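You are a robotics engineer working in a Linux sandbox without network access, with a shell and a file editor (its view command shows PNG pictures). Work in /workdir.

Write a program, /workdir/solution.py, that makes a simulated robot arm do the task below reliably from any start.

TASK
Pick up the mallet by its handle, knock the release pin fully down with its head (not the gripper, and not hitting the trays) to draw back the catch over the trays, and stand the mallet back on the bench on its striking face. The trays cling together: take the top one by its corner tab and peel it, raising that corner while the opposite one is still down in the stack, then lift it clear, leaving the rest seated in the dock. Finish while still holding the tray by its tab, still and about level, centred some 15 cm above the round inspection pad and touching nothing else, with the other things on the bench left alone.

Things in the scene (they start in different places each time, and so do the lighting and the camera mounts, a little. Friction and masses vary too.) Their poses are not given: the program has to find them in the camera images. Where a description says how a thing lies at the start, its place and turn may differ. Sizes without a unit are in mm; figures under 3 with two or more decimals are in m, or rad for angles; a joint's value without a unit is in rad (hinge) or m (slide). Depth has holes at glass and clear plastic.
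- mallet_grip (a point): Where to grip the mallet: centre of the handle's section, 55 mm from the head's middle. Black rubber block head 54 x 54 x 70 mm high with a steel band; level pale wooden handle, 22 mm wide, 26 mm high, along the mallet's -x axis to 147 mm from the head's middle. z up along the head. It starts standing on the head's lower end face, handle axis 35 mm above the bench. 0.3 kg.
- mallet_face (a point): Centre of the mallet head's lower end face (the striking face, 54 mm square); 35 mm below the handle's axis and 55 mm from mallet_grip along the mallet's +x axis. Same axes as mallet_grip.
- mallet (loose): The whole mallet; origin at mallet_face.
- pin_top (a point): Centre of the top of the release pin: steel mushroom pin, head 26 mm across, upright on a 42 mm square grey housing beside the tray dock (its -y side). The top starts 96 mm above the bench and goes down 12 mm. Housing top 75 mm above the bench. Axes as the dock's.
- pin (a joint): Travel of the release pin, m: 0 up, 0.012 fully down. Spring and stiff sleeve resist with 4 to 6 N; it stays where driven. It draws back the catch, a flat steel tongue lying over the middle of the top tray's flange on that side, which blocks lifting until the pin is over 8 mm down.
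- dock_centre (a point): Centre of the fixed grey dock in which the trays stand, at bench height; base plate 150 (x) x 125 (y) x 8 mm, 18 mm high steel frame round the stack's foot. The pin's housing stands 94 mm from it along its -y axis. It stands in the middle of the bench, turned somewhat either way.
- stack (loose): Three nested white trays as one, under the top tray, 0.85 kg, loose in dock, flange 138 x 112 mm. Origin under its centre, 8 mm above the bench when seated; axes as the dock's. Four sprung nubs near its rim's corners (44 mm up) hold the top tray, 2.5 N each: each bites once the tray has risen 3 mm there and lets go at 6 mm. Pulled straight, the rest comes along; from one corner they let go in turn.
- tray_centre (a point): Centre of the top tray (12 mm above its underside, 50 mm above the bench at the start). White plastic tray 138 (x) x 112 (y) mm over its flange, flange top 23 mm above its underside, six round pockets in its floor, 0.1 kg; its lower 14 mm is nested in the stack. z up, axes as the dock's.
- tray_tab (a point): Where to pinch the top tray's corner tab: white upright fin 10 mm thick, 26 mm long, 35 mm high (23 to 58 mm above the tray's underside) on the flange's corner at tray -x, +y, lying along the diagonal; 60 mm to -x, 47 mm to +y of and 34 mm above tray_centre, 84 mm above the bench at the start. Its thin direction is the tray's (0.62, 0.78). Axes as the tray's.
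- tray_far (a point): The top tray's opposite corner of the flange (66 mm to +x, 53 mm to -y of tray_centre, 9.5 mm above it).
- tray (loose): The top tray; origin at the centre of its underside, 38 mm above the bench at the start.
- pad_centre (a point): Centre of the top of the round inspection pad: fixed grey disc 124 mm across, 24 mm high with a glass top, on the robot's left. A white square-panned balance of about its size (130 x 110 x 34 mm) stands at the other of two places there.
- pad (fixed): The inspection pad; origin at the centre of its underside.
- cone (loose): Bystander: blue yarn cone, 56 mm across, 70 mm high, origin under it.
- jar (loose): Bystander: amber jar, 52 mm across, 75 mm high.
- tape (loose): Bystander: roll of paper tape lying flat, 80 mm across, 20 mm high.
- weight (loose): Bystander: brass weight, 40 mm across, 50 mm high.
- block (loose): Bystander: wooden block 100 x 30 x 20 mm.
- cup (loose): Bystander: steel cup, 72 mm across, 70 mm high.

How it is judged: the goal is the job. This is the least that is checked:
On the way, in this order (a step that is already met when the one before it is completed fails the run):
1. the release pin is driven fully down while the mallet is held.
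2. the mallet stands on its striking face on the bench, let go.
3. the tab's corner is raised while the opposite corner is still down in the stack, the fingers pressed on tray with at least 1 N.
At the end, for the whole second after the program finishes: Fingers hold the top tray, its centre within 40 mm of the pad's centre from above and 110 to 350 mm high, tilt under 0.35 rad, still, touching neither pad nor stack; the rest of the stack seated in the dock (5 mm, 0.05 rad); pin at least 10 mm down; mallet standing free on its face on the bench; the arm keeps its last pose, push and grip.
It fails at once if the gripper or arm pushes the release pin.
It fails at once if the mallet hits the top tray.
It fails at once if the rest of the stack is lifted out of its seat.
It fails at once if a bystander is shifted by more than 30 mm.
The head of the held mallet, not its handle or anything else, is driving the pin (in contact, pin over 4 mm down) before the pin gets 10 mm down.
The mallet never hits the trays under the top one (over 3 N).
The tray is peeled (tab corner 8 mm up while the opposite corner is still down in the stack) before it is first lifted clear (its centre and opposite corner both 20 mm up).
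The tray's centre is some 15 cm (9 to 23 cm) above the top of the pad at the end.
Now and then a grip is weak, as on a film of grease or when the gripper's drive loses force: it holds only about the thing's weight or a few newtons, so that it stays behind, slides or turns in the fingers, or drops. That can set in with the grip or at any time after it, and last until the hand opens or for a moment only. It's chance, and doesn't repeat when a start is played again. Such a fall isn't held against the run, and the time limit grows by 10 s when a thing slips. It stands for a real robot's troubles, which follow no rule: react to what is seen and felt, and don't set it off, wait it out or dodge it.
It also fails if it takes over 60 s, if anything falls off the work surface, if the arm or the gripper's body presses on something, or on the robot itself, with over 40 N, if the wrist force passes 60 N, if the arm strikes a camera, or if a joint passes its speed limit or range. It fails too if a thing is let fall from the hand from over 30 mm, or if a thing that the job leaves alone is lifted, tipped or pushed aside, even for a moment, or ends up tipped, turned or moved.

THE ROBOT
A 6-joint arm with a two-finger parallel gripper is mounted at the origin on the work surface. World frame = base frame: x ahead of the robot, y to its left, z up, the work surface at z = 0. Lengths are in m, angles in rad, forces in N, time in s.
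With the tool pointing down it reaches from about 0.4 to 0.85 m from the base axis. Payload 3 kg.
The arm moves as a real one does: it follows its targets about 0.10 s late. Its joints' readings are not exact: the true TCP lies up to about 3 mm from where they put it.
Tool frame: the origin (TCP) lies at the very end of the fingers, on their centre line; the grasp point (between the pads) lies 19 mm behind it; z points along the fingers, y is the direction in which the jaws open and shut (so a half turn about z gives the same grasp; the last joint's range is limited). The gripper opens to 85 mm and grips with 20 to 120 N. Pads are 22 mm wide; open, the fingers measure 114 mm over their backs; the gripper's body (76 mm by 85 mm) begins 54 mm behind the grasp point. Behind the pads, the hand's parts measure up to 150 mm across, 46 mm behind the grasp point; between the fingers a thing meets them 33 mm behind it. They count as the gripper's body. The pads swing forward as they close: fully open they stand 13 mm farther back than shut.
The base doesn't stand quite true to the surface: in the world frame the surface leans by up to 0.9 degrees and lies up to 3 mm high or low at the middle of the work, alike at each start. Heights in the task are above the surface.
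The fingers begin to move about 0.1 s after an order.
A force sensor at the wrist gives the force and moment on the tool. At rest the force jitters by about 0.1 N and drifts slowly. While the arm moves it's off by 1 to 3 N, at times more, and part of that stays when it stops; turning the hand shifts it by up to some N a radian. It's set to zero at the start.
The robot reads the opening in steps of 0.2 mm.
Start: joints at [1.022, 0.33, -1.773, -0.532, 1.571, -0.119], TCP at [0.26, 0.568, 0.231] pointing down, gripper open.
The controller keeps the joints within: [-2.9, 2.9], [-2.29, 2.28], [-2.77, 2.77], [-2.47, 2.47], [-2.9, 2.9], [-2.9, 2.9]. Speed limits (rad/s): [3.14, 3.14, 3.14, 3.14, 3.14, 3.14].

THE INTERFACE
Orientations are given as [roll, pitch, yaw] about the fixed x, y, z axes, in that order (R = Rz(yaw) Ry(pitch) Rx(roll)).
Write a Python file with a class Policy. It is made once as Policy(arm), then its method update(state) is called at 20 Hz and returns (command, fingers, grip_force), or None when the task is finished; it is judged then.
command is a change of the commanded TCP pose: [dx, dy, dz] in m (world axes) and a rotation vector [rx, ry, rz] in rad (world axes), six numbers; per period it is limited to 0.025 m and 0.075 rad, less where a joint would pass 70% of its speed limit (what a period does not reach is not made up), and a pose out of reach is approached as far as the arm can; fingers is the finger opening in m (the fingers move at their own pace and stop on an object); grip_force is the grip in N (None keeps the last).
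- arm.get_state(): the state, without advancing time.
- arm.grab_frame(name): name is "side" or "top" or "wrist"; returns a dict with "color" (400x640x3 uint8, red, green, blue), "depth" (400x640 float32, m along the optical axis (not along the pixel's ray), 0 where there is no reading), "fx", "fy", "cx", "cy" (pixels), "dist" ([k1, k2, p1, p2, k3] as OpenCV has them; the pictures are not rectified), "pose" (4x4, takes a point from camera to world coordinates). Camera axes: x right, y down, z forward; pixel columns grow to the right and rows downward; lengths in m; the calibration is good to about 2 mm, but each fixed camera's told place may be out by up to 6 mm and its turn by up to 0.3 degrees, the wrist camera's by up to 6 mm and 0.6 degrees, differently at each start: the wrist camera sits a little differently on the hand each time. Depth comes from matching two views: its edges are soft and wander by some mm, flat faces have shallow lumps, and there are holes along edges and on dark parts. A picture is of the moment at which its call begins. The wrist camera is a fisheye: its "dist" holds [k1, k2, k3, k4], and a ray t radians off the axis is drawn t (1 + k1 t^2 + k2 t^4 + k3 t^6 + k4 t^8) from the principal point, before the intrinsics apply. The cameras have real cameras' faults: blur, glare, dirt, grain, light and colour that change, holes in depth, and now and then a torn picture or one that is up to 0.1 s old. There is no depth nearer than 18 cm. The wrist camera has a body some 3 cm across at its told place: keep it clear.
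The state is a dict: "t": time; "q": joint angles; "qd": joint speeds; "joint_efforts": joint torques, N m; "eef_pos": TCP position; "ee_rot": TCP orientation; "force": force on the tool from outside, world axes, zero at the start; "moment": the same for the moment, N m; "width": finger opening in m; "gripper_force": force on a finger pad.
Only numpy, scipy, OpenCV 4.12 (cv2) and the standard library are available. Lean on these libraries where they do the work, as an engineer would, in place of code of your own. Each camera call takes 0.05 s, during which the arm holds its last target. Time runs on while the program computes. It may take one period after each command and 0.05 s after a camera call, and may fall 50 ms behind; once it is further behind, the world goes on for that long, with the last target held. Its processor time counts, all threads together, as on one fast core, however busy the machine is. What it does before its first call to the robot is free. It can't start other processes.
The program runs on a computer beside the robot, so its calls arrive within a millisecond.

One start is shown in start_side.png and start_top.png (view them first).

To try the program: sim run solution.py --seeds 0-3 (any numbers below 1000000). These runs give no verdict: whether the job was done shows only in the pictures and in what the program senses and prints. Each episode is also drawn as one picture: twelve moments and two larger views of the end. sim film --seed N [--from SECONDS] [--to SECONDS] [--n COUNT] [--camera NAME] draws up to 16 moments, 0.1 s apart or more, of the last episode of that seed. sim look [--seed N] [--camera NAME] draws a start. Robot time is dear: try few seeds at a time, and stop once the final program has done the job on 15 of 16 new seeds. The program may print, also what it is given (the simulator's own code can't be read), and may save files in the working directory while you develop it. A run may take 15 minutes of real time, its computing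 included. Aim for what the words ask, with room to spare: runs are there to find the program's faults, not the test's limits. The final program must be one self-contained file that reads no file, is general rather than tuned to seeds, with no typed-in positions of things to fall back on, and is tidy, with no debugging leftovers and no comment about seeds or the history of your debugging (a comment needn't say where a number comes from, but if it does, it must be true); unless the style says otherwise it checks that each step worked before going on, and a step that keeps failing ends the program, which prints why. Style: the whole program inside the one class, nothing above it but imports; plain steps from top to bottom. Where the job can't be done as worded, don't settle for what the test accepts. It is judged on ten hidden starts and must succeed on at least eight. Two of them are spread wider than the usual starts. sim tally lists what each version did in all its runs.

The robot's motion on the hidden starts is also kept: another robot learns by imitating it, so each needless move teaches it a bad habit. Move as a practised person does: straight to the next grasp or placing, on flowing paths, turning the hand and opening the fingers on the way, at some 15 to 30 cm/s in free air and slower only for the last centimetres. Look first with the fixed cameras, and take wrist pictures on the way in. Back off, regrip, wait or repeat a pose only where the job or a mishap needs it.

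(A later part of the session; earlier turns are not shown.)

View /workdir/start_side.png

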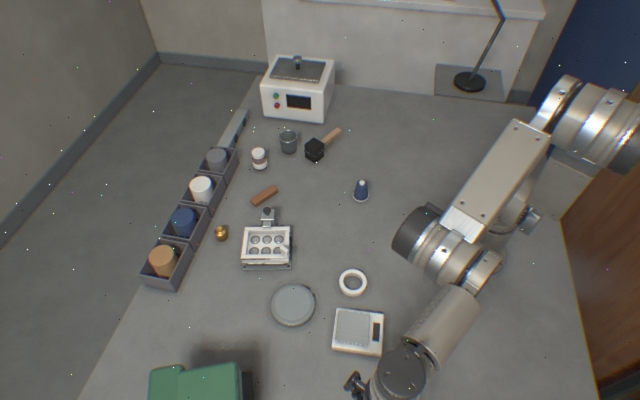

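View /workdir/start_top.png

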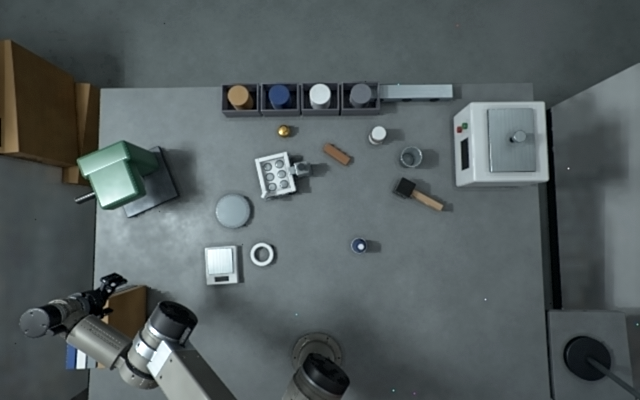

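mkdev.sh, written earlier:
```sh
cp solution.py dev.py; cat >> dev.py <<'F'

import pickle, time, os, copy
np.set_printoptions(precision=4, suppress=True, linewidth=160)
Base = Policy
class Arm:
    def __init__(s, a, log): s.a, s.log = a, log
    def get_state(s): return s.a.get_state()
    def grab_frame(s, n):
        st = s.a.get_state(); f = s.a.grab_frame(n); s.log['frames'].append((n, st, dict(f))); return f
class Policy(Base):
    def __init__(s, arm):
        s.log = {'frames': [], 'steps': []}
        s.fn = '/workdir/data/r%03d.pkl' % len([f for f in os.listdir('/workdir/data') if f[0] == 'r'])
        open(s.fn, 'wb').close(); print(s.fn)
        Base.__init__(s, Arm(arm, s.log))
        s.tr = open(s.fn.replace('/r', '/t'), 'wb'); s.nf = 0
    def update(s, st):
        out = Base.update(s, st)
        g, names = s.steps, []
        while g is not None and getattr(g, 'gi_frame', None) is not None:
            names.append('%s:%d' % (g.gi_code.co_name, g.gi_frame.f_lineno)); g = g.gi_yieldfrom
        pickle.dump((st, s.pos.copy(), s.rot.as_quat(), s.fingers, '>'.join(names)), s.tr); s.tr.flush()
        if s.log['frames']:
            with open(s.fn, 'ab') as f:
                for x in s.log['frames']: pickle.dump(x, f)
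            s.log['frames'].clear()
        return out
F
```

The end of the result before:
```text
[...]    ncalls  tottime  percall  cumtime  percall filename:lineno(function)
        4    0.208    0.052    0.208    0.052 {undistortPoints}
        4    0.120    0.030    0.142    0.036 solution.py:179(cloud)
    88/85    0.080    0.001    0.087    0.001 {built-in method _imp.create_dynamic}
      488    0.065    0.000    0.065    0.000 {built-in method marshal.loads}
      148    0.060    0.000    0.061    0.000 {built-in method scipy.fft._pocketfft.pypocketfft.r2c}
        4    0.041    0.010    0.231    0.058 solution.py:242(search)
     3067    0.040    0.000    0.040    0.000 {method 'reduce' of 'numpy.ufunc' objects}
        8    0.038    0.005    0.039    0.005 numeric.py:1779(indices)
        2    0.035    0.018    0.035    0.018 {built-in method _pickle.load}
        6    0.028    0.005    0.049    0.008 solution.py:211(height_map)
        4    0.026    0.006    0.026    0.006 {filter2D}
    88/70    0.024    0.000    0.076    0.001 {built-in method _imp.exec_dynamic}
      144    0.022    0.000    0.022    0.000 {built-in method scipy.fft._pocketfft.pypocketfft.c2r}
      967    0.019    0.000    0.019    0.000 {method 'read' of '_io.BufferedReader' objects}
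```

```bash
cd /workdir; sh mkdev.sh; sim run dev.py --seeds 0; cat > tr.py <<'E'
import pickle,sys,numpy as np
from scipy.spatial.transform import Rotation as R
np.set_printoptions(precision=2,suppress=True,linewidth=200,floatmode='fixed',sign=' ')
def load(fn):
    o=[];f=open(fn,'rb')
    while True:
        try:o.append(pickle.load(f))
        except EOFError:return o
if __name__=='__main__':
  T=load('data/t%03d.pkl'%int(sys.argv[1]));a,b=(map(float,sys.argv[2:4]));k=int(sys.argv[4]) if len(sys.argv)>4 else 1
  for st,p,q,f,n in T[::k]:
    if a<=st['t']<=b:
        r=R.from_euler('xyz',st['ee_rot'])
        print('%5.2f'%st['t'],'[%6.1f %6.1f %6.1f]'%tuple(st['eef_pos']*1000),'e[%5.1f %5.1f %5.1f]'%tuple((p-st['eef_pos'])*1000),'r%.3f'%(R.from_quat(q)*r.inv()).magnitude(),'F[%5.1f %5.1f %5.1f]'%tuple(r.inv().apply(st['force'])),'M',r.inv().apply(st['moment']),'w%.1f g%.0f'%(st['width']*1000,st['gripper_force']),'qd%.1f'%abs(st['qd']).max(),n.split('>',1)[-1] if n.count('>')>1 else n)
E
```

```text
seed 0: stopped at 11.00 s: the force at the wrist passed 60 N (11.0 s, 0.34 s of it while the program computed)
  peaks (forces smoothed over 0.04 s; joint_speed as a share of its limit): {'wrist_N': 64.44, 'joint_speed': 0.35}
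  printed:
    /workdir/data/r000.pkl
    [[np.float64(207.5), np.float64(286.5)], [np.float64(466.5), np.float64(282.5)]]
    shift [ 0.0048 -0.0035  0.0043]
    top plane [0.0114 0.006 ] 0.0031 [0.26  0.568 0.231]
    side plane [0.0063 0.0074] -0.002 [0.26  0.568 0.231]
    search 0.018190527 ((np.int64(41), np.int64(83)),)
    (501, np.float64(0.0024701445056546593), 6)
    search 0.018610857 ((np.int64(57), np.int64(140)),)
    (630, np.float64(0.0020488518031183366), 6)
    pad 1.9543628
    (Rotation.from_matrix(array([[ 0.1785, -0.9839, -0.0089],
                                [ 0.9839,  0.1785, -0.0067],
                                [ 0.0082, -0.0076,  0.9999]])), array([ 0.4277, -0.1863, -0.0031])) (Rotation.from_matrix(array([[ 0.9561,  0.2928, -0.0089],
                                [-0.2929,  0.9561, -0.0067],
                                [ 0.0065,  0.009 ,  0.9999]])), array([ 0.5044,  0.104 , -0.0004])) [0.6525 0.2375 0.0258] 0.4917
    wrist plane [0.0248 0.0104] -0.006 [ 0.418 -0.234  0.128]
    mallet wrist [ 0.0043 -0.0004  0.    ] [ 0.0002  0.0001 -0.019 ] (759, np.float64(0.0004918870216154142), 7)
    wrist plane [0.0247 0.0108] -0.0059 [ 0.418 -0.238  0.098]
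    mallet wrist [ 0.003  -0.0005  0.    ] [ 0.0001  0.0001 -0.008 ] (535, np.float64(0.0004896325276883603), 5)
    pin [ 0.    0.   -0.02] [ 0.      0.0004 -0.0188]
seed 0 drawn, picture: /workdir/pics/film_3_0.png
1 run
```

View /workdir/pics/film_3_0.png

```bash
cd /workdir; python3 tr.py 0 0 4 4;python3 tr.py 0 4 12
```

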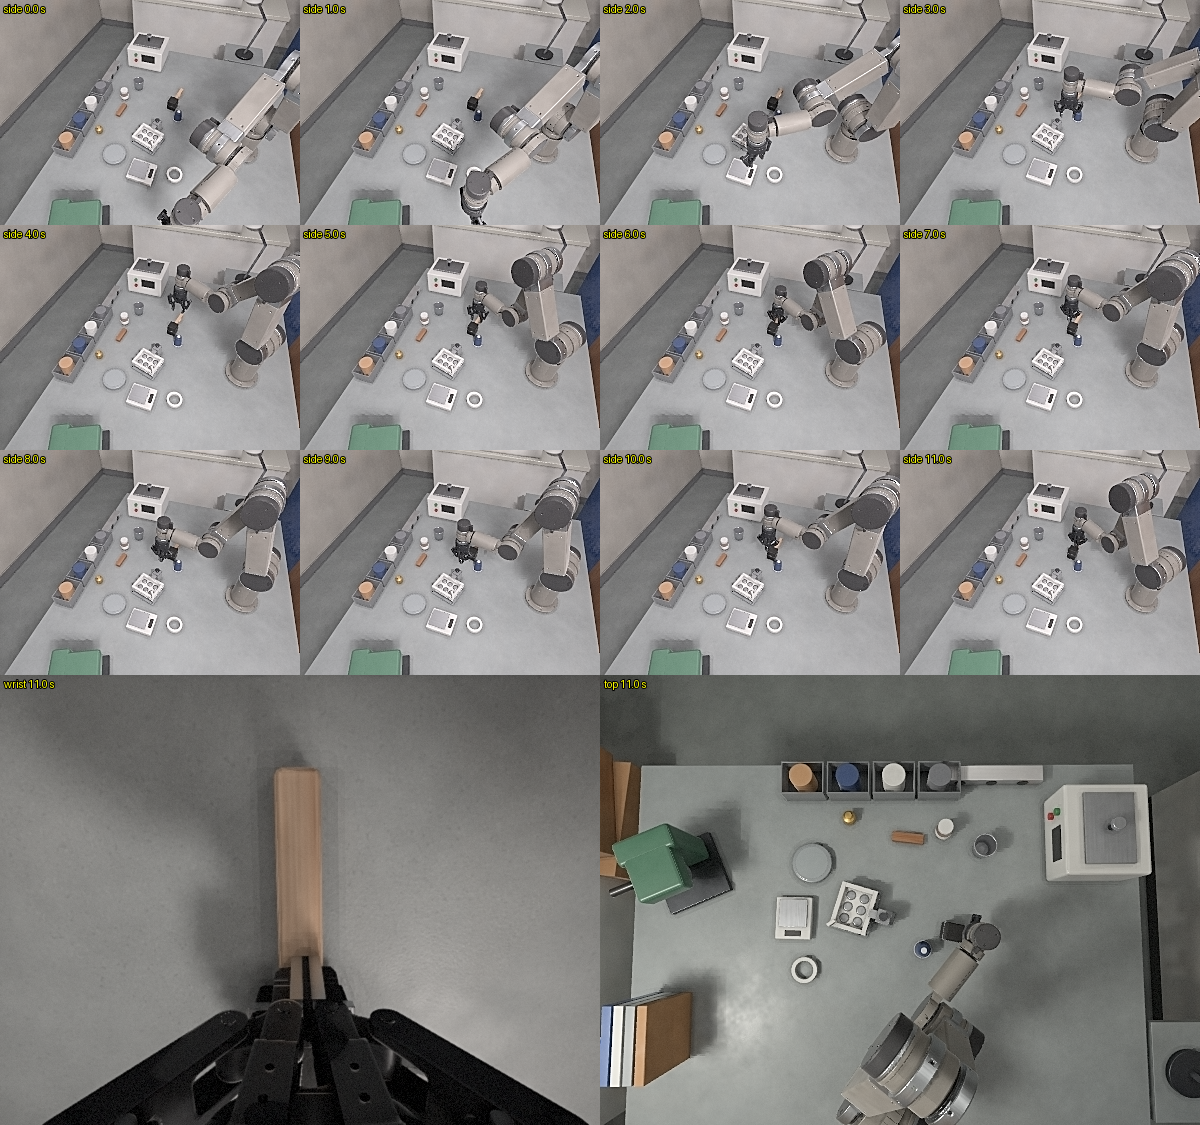

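```text
 0.00 [ 260.4  567.9  230.8] e[  1.2  -2.2  -0.0] r0.012 F[  0.0   0.0   0.0] M [-0.00  0.00 -0.00] w85.5 g0 qd0.0 job:52>go:141
 0.69 [ 263.2  560.7  230.8] e[ 14.5 -23.1  -0.1] r0.144 F[  0.6  -2.0   0.4] M [ 0.08  0.04  0.00] w73.3 g0 qd0.5 job:52>go:141
 0.89 [ 281.8  529.1  230.9] e[ 15.8 -25.9  -0.3] r0.189 F[ -0.5   0.1   1.1] M [-0.00  0.00  0.01] w50.0 g0 qd1.0 job:52>go:141
 1.09 [ 302.0  494.4  231.0] e[ 15.5 -26.1  -0.4] r0.189 F[  0.1   0.2   0.1] M [ 0.00  0.00  0.00] w50.0 g0 qd1.0 job:52>go:141
 1.29 [ 322.3  459.5  231.0] e[ 15.4 -26.2  -0.4] r0.190 F[ -0.6   0.6   0.1] M [-0.01  0.01  0.00] w50.0 g0 qd0.9 job:52>go:141
 1.49 [ 342.7  424.2  231.0] e[ 15.2 -26.4  -0.5] r0.190 F[  1.2   0.2  -0.0] M [-0.03  0.03  0.01] w50.0 g0 qd0.9 job:52>go:141
 1.69 [ 363.3  388.5  230.9] e[ 15.2 -26.7  -0.6] r0.189 F[  1.0   1.2   0.6] M [-0.03  0.02  0.02] w50.0 g0 qd0.9 job:52>go:141
 1.89 [ 384.1  352.4  230.9] e[ 15.3 -27.0  -0.6] r0.190 F[  2.1   0.2  -0.1] M [-0.02  0.03  0.02] w50.0 g0 qd0.9 job:52>go:141
 2.09 [ 404.5  315.0  230.6] e[  5.7 -36.1  -3.8] r0.132 F[  1.6  -0.3   0.1] M [ 0.03  0.06  0.02] w50.0 g0 qd0.6 job:53>go:141
 2.29 [ 410.1  263.8  225.3] e[  0.8 -40.4  -5.3] r0.111 F[  1.7  -0.2  -0.3] M [-0.02  0.06  0.02] w50.0 g0 qd0.5 job:53>go:141
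 2.49 [ 411.2  208.1  218.7] e[  0.6 -40.3  -5.5] r0.105 F[  1.4   1.3   0.7] M [-0.02  0.07  0.02] w50.0 g0 qd0.6 job:53>go:141
 2.69 [ 412.2  152.6  212.0] e[  0.5 -40.4  -5.5] r0.098 F[  1.7   0.9   0.3] M [-0.03  0.06  0.03] w50.0 g0 qd0.6 job:53>go:141
 2.89 [ 413.2   96.9  205.3] e[  0.3 -40.3  -5.6] r0.088 F[  2.9   0.6  -0.4] M [-0.01  0.06  0.03] w50.0 g0 qd0.7 job:53>go:141
 3.09 [ 414.1   41.4  198.6] e[  0.1 -40.4  -5.7] r0.077 F[  0.7  -0.2   0.0] M [-0.02  0.06  0.02] w50.0 g0 qd0.7 job:53>go:141
 3.29 [ 415.7  -14.4  195.0] e[ -0.7 -40.2  -8.9] r0.068 F[  2.4  -0.1   0.3] M [-0.01  0.08  0.02] w50.0 g0 qd0.7 job:53>go:141
 3.49 [ 414.7  -69.3  186.3] e[  1.2 -40.8  -6.9] r0.058 F[  1.6  -0.2   0.4] M [-0.01  0.08  0.02] w50.0 g0 qd0.6 job:53>go:141
 3.69 [ 413.8 -123.8  177.6] e[  2.9 -41.9  -5.0] r0.046 F[  2.9   0.1  -0.0] M [ 0.01  0.07  0.02] w50.0 g0 qd0.6 job:53>go:141
 3.89 [ 414.9 -177.4  171.2] e[  2.4 -32.4  -5.8] r0.021 F[  2.7  -0.6   0.8] M [ 0.02  0.11  0.02] w50.0 g0 qd0.5 job:54>go:141
 4.04 [ 415.5 -207.2  164.8] e[  2.1 -17.0 -16.3] r0.009 F[  3.2  -0.2  -1.0] M [ 0.01  0.11  0.02] w50.0 g0 qd0.4 job:54>go:141
 4.09 [ 415.6 -213.5  160.3] e[  2.0 -13.9 -18.6] r0.008 F[  3.3  -0.4  -0.7] M [ 0.01  0.14  0.03] w50.0 g0 qd0.5 job:54>go:141
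 4.14 [ 416.2 -218.4  155.0] e[  1.4 -12.1 -20.1] r0.007 F[  3.4  -0.1   0.5] M [-0.01  0.09  0.02] w50.0 g0 qd0.5 job:54>go:141
 4.19 [ 417.5 -223.0  149.9] e[  0.2 -10.7 -21.7] r0.007 F[  3.0  -0.6  -0.1] M [-0.00  0.08  0.03] w50.0 g0 qd0.6 job:54>go:141
 4.24 [ 418.8 -227.2  144.5] e[ -1.1  -7.6 -23.8] r0.008 F[  2.9  -0.6  -0.6] M [ 0.02  0.10  0.03] w50.0 g0 qd0.6 job:58>go:141
 4.34 [ 419.4 -232.9  134.3] e[ -1.7  -3.1 -21.0] r0.008 F[  2.9   0.3   0.1] M [-0.02  0.10  0.01] w50.0 g0 qd0.3 job:58>go:141
 4.39 [ 419.5 -234.0  129.7] e[ -1.8  -3.1 -23.8] r0.008 F[  2.1   0.4  -0.5] M [ 0.02  0.08  0.03] w50.0 g0 qd0.5 job:58>go:141
 4.44 [ 419.7 -235.3  123.6] e[ -2.0  -3.0 -25.1] r0.009 F[  2.6  -0.4  -0.3] M [ 0.02  0.08  0.02] w50.0 g0 qd0.6 job:58>go:141
 4.49 [ 419.8 -236.4  116.5] e[ -1.8  -2.0 -25.5] r0.009 F[  1.9  -0.2   0.0] M [ 0.01  0.09  0.02] w50.0 g0 qd0.6 job:63>go:141
 4.59 [ 419.6 -238.1  104.6] e[ -1.4  -0.6 -21.1] r0.008 F[  2.5  -0.3   0.1] M [-0.02  0.11  0.02] w50.0 g0 qd0.3 job:63>go:141
 4.64 [ 419.9 -238.5  100.0] e[ -1.5  -0.5 -24.0] r0.009 F[  2.4  -0.5  -0.5] M [-0.00  0.10  0.03] w50.0 g0 qd0.5 job:63>go:141
 4.69 [ 420.3 -238.9   93.8] e[ -1.6  -0.3 -25.3] r0.009 F[  3.1   0.0  -0.7] M [ 0.00  0.08  0.02] w50.0 g0 qd0.6 job:63>go:141
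 4.74 [ 420.6 -239.2   86.6] e[ -1.7  -0.2 -25.6] r0.010 F[  2.9  -0.4  -0.2] M [ 0.00  0.08  0.03] w50.0 g0 qd0.6 job:63>go:141
 4.79 [ 420.8 -239.4   79.1] e[ -1.7  -0.2 -25.6] r0.010 F[  2.6   0.1   0.3] M [-0.01  0.08  0.01] w50.0 g0 qd0.6 job:63>go:141
 4.84 [ 421.1 -239.7   71.6] e[ -1.7  -0.2 -25.6] r0.010 F[  2.6  -0.2  -0.0] M [ 0.00  0.09  0.01] w50.0 g0 qd0.6 job:63>go:141
 4.89 [ 421.4 -240.0   64.1] e[ -1.8  -0.2 -25.5] r0.010 F[  2.4  -0.4  -0.2] M [-0.00  0.07  0.02] w50.0 g0 qd0.6 job:63>go:141
 4.94 [ 421.5 -240.2   56.5] e[ -1.7  -0.2 -25.3] r0.010 F[  2.2  -0.7  -0.5] M [ 0.00  0.08  0.02] w50.0 g0 qd0.6 job:63>go:141
 4.99 [ 421.3 -240.1   48.6] e[ -1.3  -0.5 -23.6] r0.010 F[  2.4  -1.0  -0.2] M [ 0.02  0.09  0.01] w50.0 g0 qd0.6 job:63>go:141
 5.04 [ 420.9 -239.7   40.7] e[ -0.7  -0.9 -20.5] r0.009 F[  2.9  -0.4   0.5] M [ 0.02  0.09  0.02] w50.0 g0 qd0.6 job:63>go:141
 5.09 [ 420.2 -239.3   33.3] e[  0.1  -1.6 -16.6] r0.008 F[  2.4   0.2   1.2] M [ 0.01  0.08  0.01] w50.0 g0 qd0.5 job:63>go:141
 5.14 [ 419.4 -238.7   26.9] e[  1.0  -2.2 -12.5] r0.008 F[  3.1   0.7   1.9] M [ 0.01  0.09  0.02] w50.0 g0 qd0.4 job:63>go:141
 5.19 [ 418.8 -238.3   21.8] e[  1.5  -2.6  -8.3] r0.008 F[  3.3   0.3   0.7] M [-0.01  0.09  0.02] w50.0 g0 qd0.3 job:63>go:141
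 5.24 [ 419.0 -238.4   18.5] e[  1.4  -2.5  -5.0] r0.008 F[  2.7  -0.4   0.5] M [ 0.01  0.07  0.01] w50.0 g0 qd0.2 job:65>wait:125
 5.29 [ 419.4 -238.8   16.4] e[  1.0  -2.1  -2.9] r0.007 F[  2.6  -0.4   0.5] M [ 0.02  0.08  0.01] w50.0 g0 qd0.1 job:65>wait:125
 5.34 [ 419.8 -239.1   15.4] e[  0.6  -1.8  -1.9] r0.005 F[  2.3  -0.3   0.4] M [ 0.01  0.08  0.02] w50.0 g0 qd0.1 job:65>wait:125
 5.39 [ 419.9 -239.5   15.0] e[  0.4  -1.4  -1.5] r0.004 F[  2.2  -0.1   0.4] M [ 0.00  0.08  0.03] w44.1 g0 qd0.0 job:65>wait:125
 5.44 [ 420.0 -239.8   14.8] e[  0.3  -1.1  -1.3] r0.004 F[  2.4  -0.1  -0.0] M [ 0.02  0.10  0.02] w36.7 g0 qd0.0 job:65>wait:125
 5.49 [ 420.1 -240.0   14.6] e[  0.2  -0.9  -1.1] r0.003 F[  2.5  -0.3  -0.0] M [ 0.01  0.09  0.02] w29.2 g0 qd0.0 job:65>wait:125
 5.54 [ 420.2 -240.2   14.5] e[  0.2  -0.7  -1.0] r0.003 F[  5.3  -1.2  -2.2] M [ 0.53  0.62  0.15] w21.8 g12 qd0.0 job:65>wait:125
 5.59 [ 420.4 -240.4   14.6] e[ -0.0  -0.5  -1.1] r0.002 F[  1.2   4.8  -8.5] M [-0.85 -0.42 -0.16] w20.6 g97 qd0.0 job:65>wait:125
 5.64 [ 420.4 -240.4   14.6] e[ -0.0  -0.5  -1.1] r0.002 F[  0.2   3.8  -9.3] M [-0.66 -0.65 -0.13] w20.6 g97 qd0.0 job:65>wait:125
 5.69 [ 420.4 -240.4   14.6] e[ -0.0  -0.5  -1.1] r0.002 F[  0.1   3.9  -9.6] M [-0.67 -0.69 -0.14] w20.6 g97 qd0.0 job:65>wait:125
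 5.74 [ 420.4 -240.5   14.6] e[  0.0  -0.4  -1.1] r0.002 F[  3.3  -2.7  -3.0] M [ 0.60  0.26  0.12] w20.6 g98 qd0.0 job:65>wait:125
 5.79 [ 420.3 -240.5   14.6] e[  0.0  -0.4  -1.0] r0.002 F[  3.1  -2.9  -3.5] M [ 0.72  0.15  0.12] w20.6 g98 qd0.0 job:65>wait:125
 5.84 [ 420.2 -240.5   14.4] e[  0.1  -0.4  -0.9] r0.002 F[  2.8  -2.7  -1.2] M [ 0.60  0.17  0.10] w21.6 g29 qd0.0 job:65>wait:125
 5.89 [ 420.2 -240.5   14.3] e[  0.2  -0.4  -0.8] r0.002 F[  3.0  -2.6  -1.8] M [ 0.66  0.18  0.12] w21.6 g23 qd0.0 job:65>wait:125
 5.94 [ 420.3 -240.6   14.3] e[  0.0  -0.3   1.7] r0.002 F[  1.7  -1.0  -0.3] M [ 0.23 -0.02  0.02] w21.8 g22 qd0.0 job:68>go:141
 5.99 [ 420.4 -240.6   14.3] e[ -0.0  -0.3   6.8] r0.002 F[  1.4  -0.3  -0.3] M [ 0.10 -0.06  0.00] w21.8 g22 qd0.0 job:68>go:141
 6.04 [ 420.4 -240.7   14.4] e[ -0.0  -0.2  14.1] r0.002 F[  1.2   0.7   3.8] M [-0.04 -0.06  0.02] w21.8 g22 qd0.1 job:68>go:141
 6.09 [ 420.9 -241.2   17.2] e[ -0.5   0.3  21.3] r0.003 F[  1.7   0.4   3.1] M [-0.12  0.02 -0.04] w21.8 g21 qd0.3 job:68>go:141
 6.14 [ 421.4 -241.7   22.5] e[ -1.0   0.8  28.5] r0.003 F[  2.1   1.2   2.7] M [-0.17  0.05 -0.04] w21.8 g18 qd0.5 job:68>go:141
 6.19 [ 422.2 -242.4   30.8] e[ -1.8   1.5  34.2] r0.004 F[  3.1   0.7   2.1] M [-0.16  0.09 -0.04] w21.6 g14 qd0.7 job:68>go:141
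 6.24 [ 422.9 -243.0   41.7] e[ -2.6   2.1  36.3] r0.006 F[  2.8   1.0   1.6] M [-0.14  0.09  0.01] w21.4 g11 qd0.9 job:68>go:141
 6.29 [ 423.0 -243.1   54.2] e[ -2.7   2.2  35.6] r0.006 F[  3.5   0.0  -0.6] M [ 0.05  0.08  0.01] w14.7 g0 qd1.1 job:68>go:141
 6.34 [ 422.3 -242.5   66.9] e[ -2.0   1.6  33.4] r0.004 F[  2.9  -0.2  -0.8] M [ 0.03  0.08  0.03] w6.7 g0 qd1.1 job:68>go:141
 6.39 [ 421.0 -241.4   78.4] e[ -0.1   2.6  31.1] r0.002 F[  2.4   0.2   0.2] M [-0.00  0.06  0.02] w0.4 g0 qd1.0 job:69>go:141
 6.44 [ 420.6 -241.1   89.5] e[  1.3   6.5  27.9] r0.002 F[  2.4   0.2   0.3] M [-0.00  0.09  0.02] w0.0 g0 qd0.9 job:69>go:141
 6.49 [ 420.4 -240.9   99.8] e[  3.0  12.5  24.2] r0.002 F[  2.6   0.4   0.3] M [ 0.02  0.09  0.02] w0.0 g0 qd0.8 job:69>go:141
 6.54 [ 420.2 -239.8  108.9] e[  5.2  19.6  20.3] r0.006 F[  4.4   0.5  -0.5] M [-0.01  0.17  0.02] w0.0 g0 qd0.7 job:69>go:141
 6.59 [ 420.9 -236.0  116.6] e[  6.9  26.0  16.1] r0.008 F[  3.9   0.2  -0.0] M [-0.01  0.17  0.02] w0.0 g0 qd0.6 job:69>go:141
 6.64 [ 422.4 -229.9  123.0] e[  8.3  31.9  11.8] r0.009 F[  3.4   0.0  -0.2] M [-0.04  0.13  0.02] w0.0 g0 qd0.5 job:69>go:141
 6.69 [ 425.3 -222.1  128.6] e[  8.7  37.7   6.8] r0.009 F[  2.9  -1.1  -0.5] M [-0.01  0.13  0.01] w0.0 g0 qd0.4 job:69>go:141
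 6.74 [ 429.5 -212.9  133.5] e[  7.8  42.1   2.4] r0.011 F[  3.6   0.1  -0.8] M [-0.02  0.15  0.02] w0.0 g0 qd0.5 job:69>go:141
 6.79 [ 433.8 -201.6  136.6] e[  6.8  44.4  -0.1] r0.013 F[  3.6  -0.4  -0.5] M [ 0.02  0.12  0.02] w0.0 g0 qd0.5 job:69>go:141
 6.84 [ 437.3 -188.5  137.8] e[  6.5  44.9  -0.7] r0.014 F[  3.0  -0.8  -0.6] M [-0.01  0.09  0.03] w0.0 g0 qd0.6 job:69>go:141
 6.89 [ 440.8 -174.9  138.3] e[  6.4  44.8  -0.7] r0.013 F[  2.9  -0.3  -1.2] M [ 0.00  0.08  0.02] w0.0 g0 qd0.6 job:69>go:141
 6.94 [ 444.2 -161.2  138.9] e[  6.2  44.7  -0.7] r0.013 F[  2.5  -0.1  -0.4] M [-0.01  0.10  0.03] w0.0 g0 qd0.6 job:69>go:141
 6.99 [ 447.7 -147.4  139.4] e[  5.9  44.0  -0.7] r0.013 F[  2.7  -0.5  -0.2] M [-0.02  0.09  0.02] w0.0 g0 qd0.6 job:69>go:141
 7.04 [ 451.2 -133.7  140.0] e[  5.2  42.1  -0.8] r0.013 F[  2.9  -0.2  -0.5] M [-0.00  0.09  0.01] w0.0 g0 qd0.6 job:69>go:141
 7.09 [ 454.6 -120.3  140.6] e[  4.4  39.2  -0.9] r0.013 F[  1.8   0.4  -0.6] M [-0.01  0.06  0.02] w0.0 g0 qd0.6 job:69>go:141
 7.14 [ 457.6 -107.5  141.0] e[  3.6  35.7  -0.9] r0.012 F[  1.6  -0.1  -1.4] M [ 0.02  0.05  0.03] w0.0 g0 qd0.5 job:69>go:141
 7.19 [ 459.9  -95.5  140.9] e[  3.3  31.8  -0.5] r0.011 F[  1.7  -0.3  -0.7] M [ 0.01  0.05  0.03] w0.0 g0 qd0.5 job:69>go:141
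 7.24 [ 461.6  -84.7  140.5] e[  3.2  27.9   0.1] r0.010 F[  1.5  -0.6   0.8] M [ 0.02  0.05  0.03] w0.0 g0 qd0.4 job:69>go:141
 7.29 [ 462.8  -75.2  140.1] e[  3.4  24.0   0.8] r0.009 F[  2.3   0.2   0.4] M [ 0.00  0.06  0.03] w0.0 g0 qd0.4 job:69>go:141
 7.34 [ 463.7  -66.9  139.6] e[  3.6  20.1   1.4] r0.009 F[  2.2  -0.8   0.0] M [-0.00  0.06  0.02] w0.0 g0 qd0.3 job:69>go:141
 7.39 [ 465.0  -60.1  139.9] e[  3.1  16.7  -0.9] r0.008 F[  1.9   0.0  -0.9] M [ 0.01  0.06  0.02] w0.0 g0 qd0.3 job:70>go:141
 7.44 [ 466.4  -54.2  140.2] e[  2.1  12.2  -4.8] r0.008 F[  1.6   0.1   0.6] M [ 0.03  0.06  0.02] w0.0 g0 qd0.2 job:70>go:141
 7.49 [ 467.3  -49.3  140.5] e[  1.3   7.8  -7.8] r0.007 F[  1.5  -0.3  -2.8] M [ 0.03  0.04  0.01] w0.0 g0 qd0.2 job:70>go:141
 7.54 [ 467.6  -45.7  138.5] e[  1.1   4.5  -7.2] r0.005 F[  1.2   0.3   0.8] M [-0.04  0.03  0.03] w0.0 g0 qd0.2 job:70>go:141
 7.59 [ 469.4  -43.9  137.2] e[ -0.7   2.9  -9.8] r0.004 F[  1.9  -0.4   0.3] M [-0.00  0.05  0.02] w0.0 g0 qd0.3 job:72>go:141
 7.64 [ 471.0  -43.1  136.1] e[ -2.3   2.0 -13.7] r0.006 F[  2.2  -0.2  -0.2] M [-0.01  0.06  0.03] w0.0 g0 qd0.2 job:72>go:141
 7.69 [ 471.8  -42.5  133.7] e[ -3.1   1.4 -16.3] r0.007 F[  2.0  -0.2  -1.0] M [ 0.01  0.08  0.00] w0.0 g0 qd0.3 job:72>go:141
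 7.74 [ 471.8  -42.1  129.6] e[ -3.2   1.0 -16.7] r0.007 F[  1.9  -0.0  -0.3] M [ 0.00  0.08  0.02] w0.0 g0 qd0.4 job:72>go:141
 7.79 [ 471.8  -42.0  124.8] e[ -3.1   0.9 -15.1] r0.007 F[  1.9  -0.2  -0.1] M [ 0.01  0.07  0.01] w0.0 g0 qd0.4 job:72>go:141
 7.84 [ 471.7  -41.9  120.0] e[ -3.1   0.8 -12.3] r0.006 F[  2.2  -0.5   0.0] M [ 0.01  0.09  0.02] w0.0 g0 qd0.4 job:72>go:141
 7.89 [ 471.7  -41.9  115.9] e[ -3.0   0.8  -8.8] r0.006 F[  2.0  -0.5   0.2] M [ 0.02  0.08  0.01] w0.0 g0 qd0.3 job:73>go:141
 7.94 [ 471.5  -41.9  112.8] e[ -2.9   0.8  -6.3] r0.006 F[  2.3  -0.2   0.2] M [ 0.00  0.09  0.02] w0.0 g0 qd0.2 job:73>go:141
 7.99 [ 471.1  -41.8  110.7] e[ -2.4   0.7  -4.8] r0.005 F[  2.8   0.2   0.3] M [-0.01  0.08  0.02] w0.0 g0 qd0.1 job:73>go:141
 8.04 [ 470.6  -41.6  109.3] e[ -1.9   0.5  -4.0] r0.004 F[  2.2  -0.1   0.2] M [ 0.01  0.09  0.02] w0.0 g0 qd0.1 job:73>go:141
 8.09 [ 470.2  -41.5  108.3] e[ -1.6   0.4  -3.6] r0.003 F[  2.1  -0.2  -0.2] M [ 0.02  0.08  0.01] w0.0 g0 qd0.1 job:73>go:141
 8.14 [ 469.9  -41.4  107.4] e[ -1.3   0.3  -3.3] r0.003 F[  2.9  -0.1  -0.2] M [ 0.00  0.11  0.03] w0.0 g0 qd0.1 job:73>go:141
 8.19 [ 469.7  -41.0  106.6] e[ -1.0  -0.1  -3.1] r0.002 F[  2.1  -0.2  -0.2] M [ 0.01  0.08  0.03] w0.0 g0 qd0.1 job:73>go:141
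 8.24 [ 469.5  -40.8  105.8] e[ -0.9  -0.3  -2.9] r0.002 F[  2.4  -0.1  -0.3] M [ 0.01  0.09  0.03] w0.0 g0 qd0.1 job:73>go:141
 8.29 [ 469.3  -40.6  105.1] e[ -0.7  -0.5  -2.7] r0.001 F[  2.4  -0.3  -0.1] M [ 0.00  0.08  0.03] w0.0 g0 qd0.1 job:73>go:141
 8.34 [ 469.2  -40.6  104.3] e[ -0.5  -0.6  -2.6] r0.001 F[  2.7   0.0  -0.7] M [ 0.00  0.09  0.01] w0.0 g0 qd0.1 job:73>go:141
 8.39 [ 469.1  -40.5  103.7] e[ -0.5  -0.6  -2.5] r0.001 F[  2.7  -0.0  -0.4] M [ 0.01  0.07  0.02] w0.0 g0 qd0.1 job:73>go:141
 8.44 [ 469.0  -40.5  103.0] e[ -0.4  -0.6  -2.4] r0.001 F[  2.6   0.1  -0.2] M [ 0.01  0.09  0.02] w0.0 g0 qd0.1 job:73>go:141
 8.49 [ 469.0  -40.5  102.3] e[ -0.3  -0.6  -2.4] r0.001 F[  2.5  -0.3  -0.2] M [ 0.01  0.10  0.02] w0.0 g0 qd0.1 job:73>go:141
 8.54 [ 468.9  -40.4  101.7] e[ -0.3  -0.7  -2.4] r0.001 F[  2.3  -0.3  -0.1] M [ 0.00  0.09  0.02] w0.0 g0 qd0.1 job:73>go:141
 8.59 [ 468.9  -40.4  101.0] e[ -0.2  -0.7  -2.3] r0.001 F[  2.4  -0.2   0.1] M [ 0.02  0.09  0.03] w0.0 g0 qd0.1 job:73>go:141
 8.64 [ 468.8  -40.6  100.4] e[ -0.1  -0.5  -2.3] r0.000 F[  2.9  -0.1   0.0] M [ 0.01  0.09  0.02] w0.0 g0 qd0.1 job:73>go:141
 8.69 [ 468.8  -40.7   99.8] e[ -0.1  -0.4  -2.3] r0.001 F[  2.5  -0.0  -0.1] M [-0.01  0.10  0.03] w0.0 g0 qd0.1 job:73>go:141
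 8.74 [ 468.8  -40.7   99.2] e[ -0.1  -0.4  -2.3] r0.001 F[  2.4  -0.3  -0.2] M [ 0.00  0.10  0.02] w0.0 g0 qd0.1 job:73>go:141
 8.79 [ 468.7  -40.7   98.6] e[ -0.1  -0.4  -2.2] r0.001 F[  2.4  -0.4  -0.0] M [-0.00  0.09  0.02] w0.0 g0 qd0.1 job:73>go:141
 8.84 [ 468.7  -40.7   98.0] e[ -0.1  -0.4  -2.2] r0.001 F[  2.3  -0.1   0.0] M [-0.00  0.08  0.02] w0.0 g0 qd0.1 job:73>go:141
 8.89 [ 468.7  -40.7   97.3] e[ -0.0  -0.4  -2.2] r0.001 F[  2.5  -0.1  -0.1] M [ 0.01  0.08  0.02] w0.0 g0 qd0.1 job:73>go:141
 8.94 [ 468.7  -40.7   96.7] e[ -0.0  -0.4  -2.2] r0.001 F[  2.6  -0.1  -0.0] M [ 0.01  0.09  0.03] w0.0 g0 qd0.1 job:73>go:141
 8.99 [ 468.7  -40.7   96.1] e[ -0.0  -0.4  -2.2] r0.001 F[  2.7  -0.1  -0.4] M [ 0.01  0.10  0.03] w0.0 g0 qd0.1 job:73>go:141
 9.04 [ 468.7  -40.7   95.6] e[ -0.0  -0.4  -2.2] r0.001 F[  2.7   0.0  -0.2] M [ 0.01  0.10  0.04] w0.0 g0 qd0.1 job:73>go:141
 9.09 [ 468.7  -40.7   94.9] e[ -0.0  -0.4  -2.2] r0.001 F[  2.8   0.2  -0.2] M [-0.01  0.09  0.02] w0.0 g0 qd0.1 job:73>go:141
 9.14 [ 468.7  -40.7   94.3] e[ -0.0  -0.4  -2.2] r0.001 F[  2.5  -0.1  -0.2] M [-0.00  0.10  0.02] w0.0 g0 qd0.1 job:73>go:141
 9.19 [ 468.7  -40.7   93.7] e[ -0.0  -0.4  -2.2] r0.001 F[  2.8  -0.2  -0.2] M [ 0.02  0.10  0.02] w0.0 g0 qd0.1 job:73>go:141
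 9.24 [ 468.7  -40.7   93.1] e[ -0.0  -0.4  -1.8] r0.001 F[  2.5  -0.0  -0.1] M [ 0.01  0.09  0.02] w0.0 g0 qd0.1 job:73>go:141
 9.29 [ 468.7  -40.7   92.5] e[ -0.0  -0.4   1.0] r0.001 F[  2.5  -0.3  -0.0] M [ 0.00  0.08  0.03] w0.0 g0 qd0.1 job:75>go:141
 9.34 [ 468.7  -40.7   92.1] e[ -0.0  -0.4   6.2] r0.001 F[  2.4  -0.3   0.4] M [-0.01  0.10  0.02] w0.0 g0 qd0.0 job:75>go:141
 9.39 [ 468.7  -40.7   92.2] e[ -0.0  -0.4  13.3] r0.001 F[  2.3  -0.2   1.4] M [ 0.01  0.08  0.03] w0.0 g0 qd0.0 job:75>go:141
 9.44 [ 468.2  -40.6   94.1] e[  0.4  -0.5  20.4] r0.001 F[  2.3  -0.6  -0.2] M [ 0.04  0.09  0.02] w0.0 g0 qd0.4 job:75>go:141
 9.49 [ 466.2  -40.1   97.3] e[  2.4  -1.0  24.7] r0.006 F[  2.4  -0.1   0.9] M [ 0.03  0.08  0.03] w0.0 g0 qd0.6 job:75>go:141
 9.54 [ 464.8  -39.7  103.1] e[  3.4  -3.6  25.5] r0.009 F[  2.4  -0.0   1.6] M [-0.02  0.09  0.02] w0.0 g0 qd0.7 job:76>go:141
 9.59 [ 464.7  -39.7  110.8] e[  2.3  -8.0  23.4] r0.010 F[  2.5  -1.0  -0.6] M [ 0.02  0.08  0.03] w0.0 g0 qd0.7 job:76>go:141
 9.64 [ 464.8  -39.7  118.1] e[  0.7 -14.5  20.3] r0.009 F[  3.1  -1.4  -0.7] M [ 0.01  0.10  0.03] w0.0 g0 qd0.6 job:76>go:141
 9.69 [ 464.4  -41.0  124.5] e[ -1.0 -21.8  16.9] r0.009 F[  1.3  -0.6  -0.3] M [ 0.02  0.01  0.02] w0.0 g0 qd0.5 job:76>go:141
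 9.74 [ 463.4  -45.1  129.7] e[ -2.6 -28.4  13.3] r0.009 F[  1.2  -0.3  -0.4] M [ 0.01  0.01  0.02] w0.0 g0 qd0.4 job:76>go:141
 9.79 [ 462.0  -51.5  133.7] e[ -4.2 -34.6   9.6] r0.009 F[  1.0   0.2  -0.6] M [ 0.02  0.02  0.02] w0.0 g0 qd0.3 job:76>go:141
 9.84 [ 460.0  -60.2  136.5] e[ -5.5 -39.5   6.4] r0.009 F[  1.0   0.0  -0.9] M [-0.00  0.01  0.02] w0.0 g0 qd0.4 job:76>go:141
 9.89 [ 457.9  -71.2  138.3] e[ -6.7 -42.1   4.2] r0.008 F[  1.8   0.7  -0.2] M [ 0.01  0.03  0.02] w0.0 g0 qd0.5 job:76>go:141
 9.94 [ 455.8  -83.9  139.3] e[ -7.9 -43.0   2.8] r0.007 F[  1.3   0.2   0.5] M [ 0.02  0.06  0.03] w0.0 g0 qd0.6 job:76>go:141
 9.99 [ 453.2  -97.3  139.5] e[ -8.6 -43.2   2.2] r0.006 F[  1.1   0.8   1.0] M [ 0.02  0.07  0.02] w0.0 g0 qd0.6 job:76>go:141
10.04 [ 450.1 -110.9  139.5] e[ -8.7 -43.3   1.7] r0.006 F[  1.4  -0.3   0.4] M [ 0.02  0.07  0.02] w0.0 g0 qd0.6 job:76>go:141
10.09 [ 446.5 -124.3  139.5] e[ -8.5 -43.4   1.3] r0.006 F[  2.1  -0.9  -0.2] M [ 0.02  0.07  0.02] w0.0 g0 qd0.6 job:76>go:141
10.14 [ 442.7 -137.5  139.4] e[ -7.7 -43.0   1.0] r0.006 F[  1.4   0.4   1.0] M [-0.06  0.07  0.03] w0.0 g0 qd0.6 job:76>go:141
10.19 [ 439.3 -150.9  139.2] e[ -7.1 -41.2   0.8] r0.006 F[  1.5   0.5  -0.3] M [-0.01  0.09  0.01] w0.0 g0 qd0.6 job:76>go:141
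10.24 [ 436.2 -164.1  139.0] e[ -6.5 -38.3   0.7] r0.005 F[  1.8   1.2  -0.5] M [ 0.01  0.11  0.01] w0.0 g0 qd0.5 job:76>go:141
10.29 [ 433.4 -176.5  138.8] e[ -6.0 -35.2  -1.6] r0.005 F[  3.1  -0.2  -0.2] M [ 0.02  0.10  0.02] w0.0 g0 qd0.5 job:77>go:141
10.34 [ 430.8 -187.9  138.5] e[ -5.4 -32.0  -6.1] r0.005 F[  3.3  -0.1  -0.3] M [ 0.02  0.12  0.02] w0.0 g0 qd0.4 job:77>go:141
10.39 [ 427.8 -197.6  136.4] e[ -4.0 -29.1 -10.9] r0.007 F[  2.5  -0.1  -0.2] M [ 0.00  0.11  0.03] w0.0 g0 qd0.4 job:77>go:141
10.44 [ 425.1 -206.3  132.6] e[ -2.7 -25.8 -16.1] r0.010 F[  1.9   0.5  -0.6] M [-0.01  0.11  0.02] w0.0 g0 qd0.4 job:77>go:141
10.49 [ 423.5 -214.2  127.7] e[ -1.9 -21.7 -22.0] r0.009 F[  3.2  -0.0  -0.5] M [-0.03  0.12  0.02] w0.0 g0 qd0.5 job:77>go:141
10.54 [ 422.8 -221.3  121.4] e[ -1.7 -16.8 -28.2] r0.008 F[  3.2  -0.7  -1.2] M [-0.01  0.11  0.01] w0.0 g0 qd0.7 job:77>go:141
10.59 [ 423.1 -227.5  113.7] e[ -2.2 -11.0 -33.3] r0.005 F[  2.8  -0.0  -1.1] M [-0.00  0.12  0.01] w0.0 g0 qd0.9 job:77>go:141
10.64 [ 423.6 -232.1  103.8] e[ -2.8  -6.9 -35.1] r0.004 F[  4.7  -1.3  -1.0] M [ 0.04  0.16  0.01] w0.0 g0 qd1.0 job:77>go:141
10.69 [ 423.4 -234.2   91.9] e[ -2.7  -5.2 -33.4] r0.004 F[  3.0  -1.3  -1.0] M [ 0.01  0.11  0.02] w0.0 g0 qd1.1 job:77>go:141
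10.74 [ 423.1 -235.2   79.7] e[ -2.4  -4.6 -30.2] r0.004 F[  3.1  -0.7   0.0] M [ 0.00  0.09  0.03] w0.0 g0 qd1.0 job:77>go:141
10.79 [ 422.8 -235.7   68.4] e[ -2.3  -4.4 -26.7] r0.004 F[  3.9   0.8   0.1] M [ 0.01  0.09  0.00] w0.0 g0 qd0.9 job:77>go:141
10.84 [ 422.7 -236.1   58.3] e[ -2.2  -4.3 -23.2] r0.004 F[  3.0  -0.1   1.1] M [ 0.00  0.08  0.02] w0.0 g0 qd0.8 job:77>go:141
10.89 [ 422.5 -236.3   49.3] e[ -2.1  -4.2 -19.5] r0.004 F[  2.8  -0.9   0.5] M [ 0.03  0.09  0.03] w0.0 g0 qd0.7 job:77>go:141
10.94 [ 422.3 -237.8   42.5] e[ -1.9  -2.9 -16.7] r0.006 F[ 23.8   2.3 -54.1] M [-1.32  4.00 -0.03] w0.0 g26 qd0.7 job:77>go:141
10.99 [ 421.4 -242.7   39.3] e[ -1.0   1.9 -16.3] r0.024 F[ 44.2   5.0 -69.5] M [-1.09  7.79 -0.04] w0.0 g38 qd0.6 job:77>go:141
```

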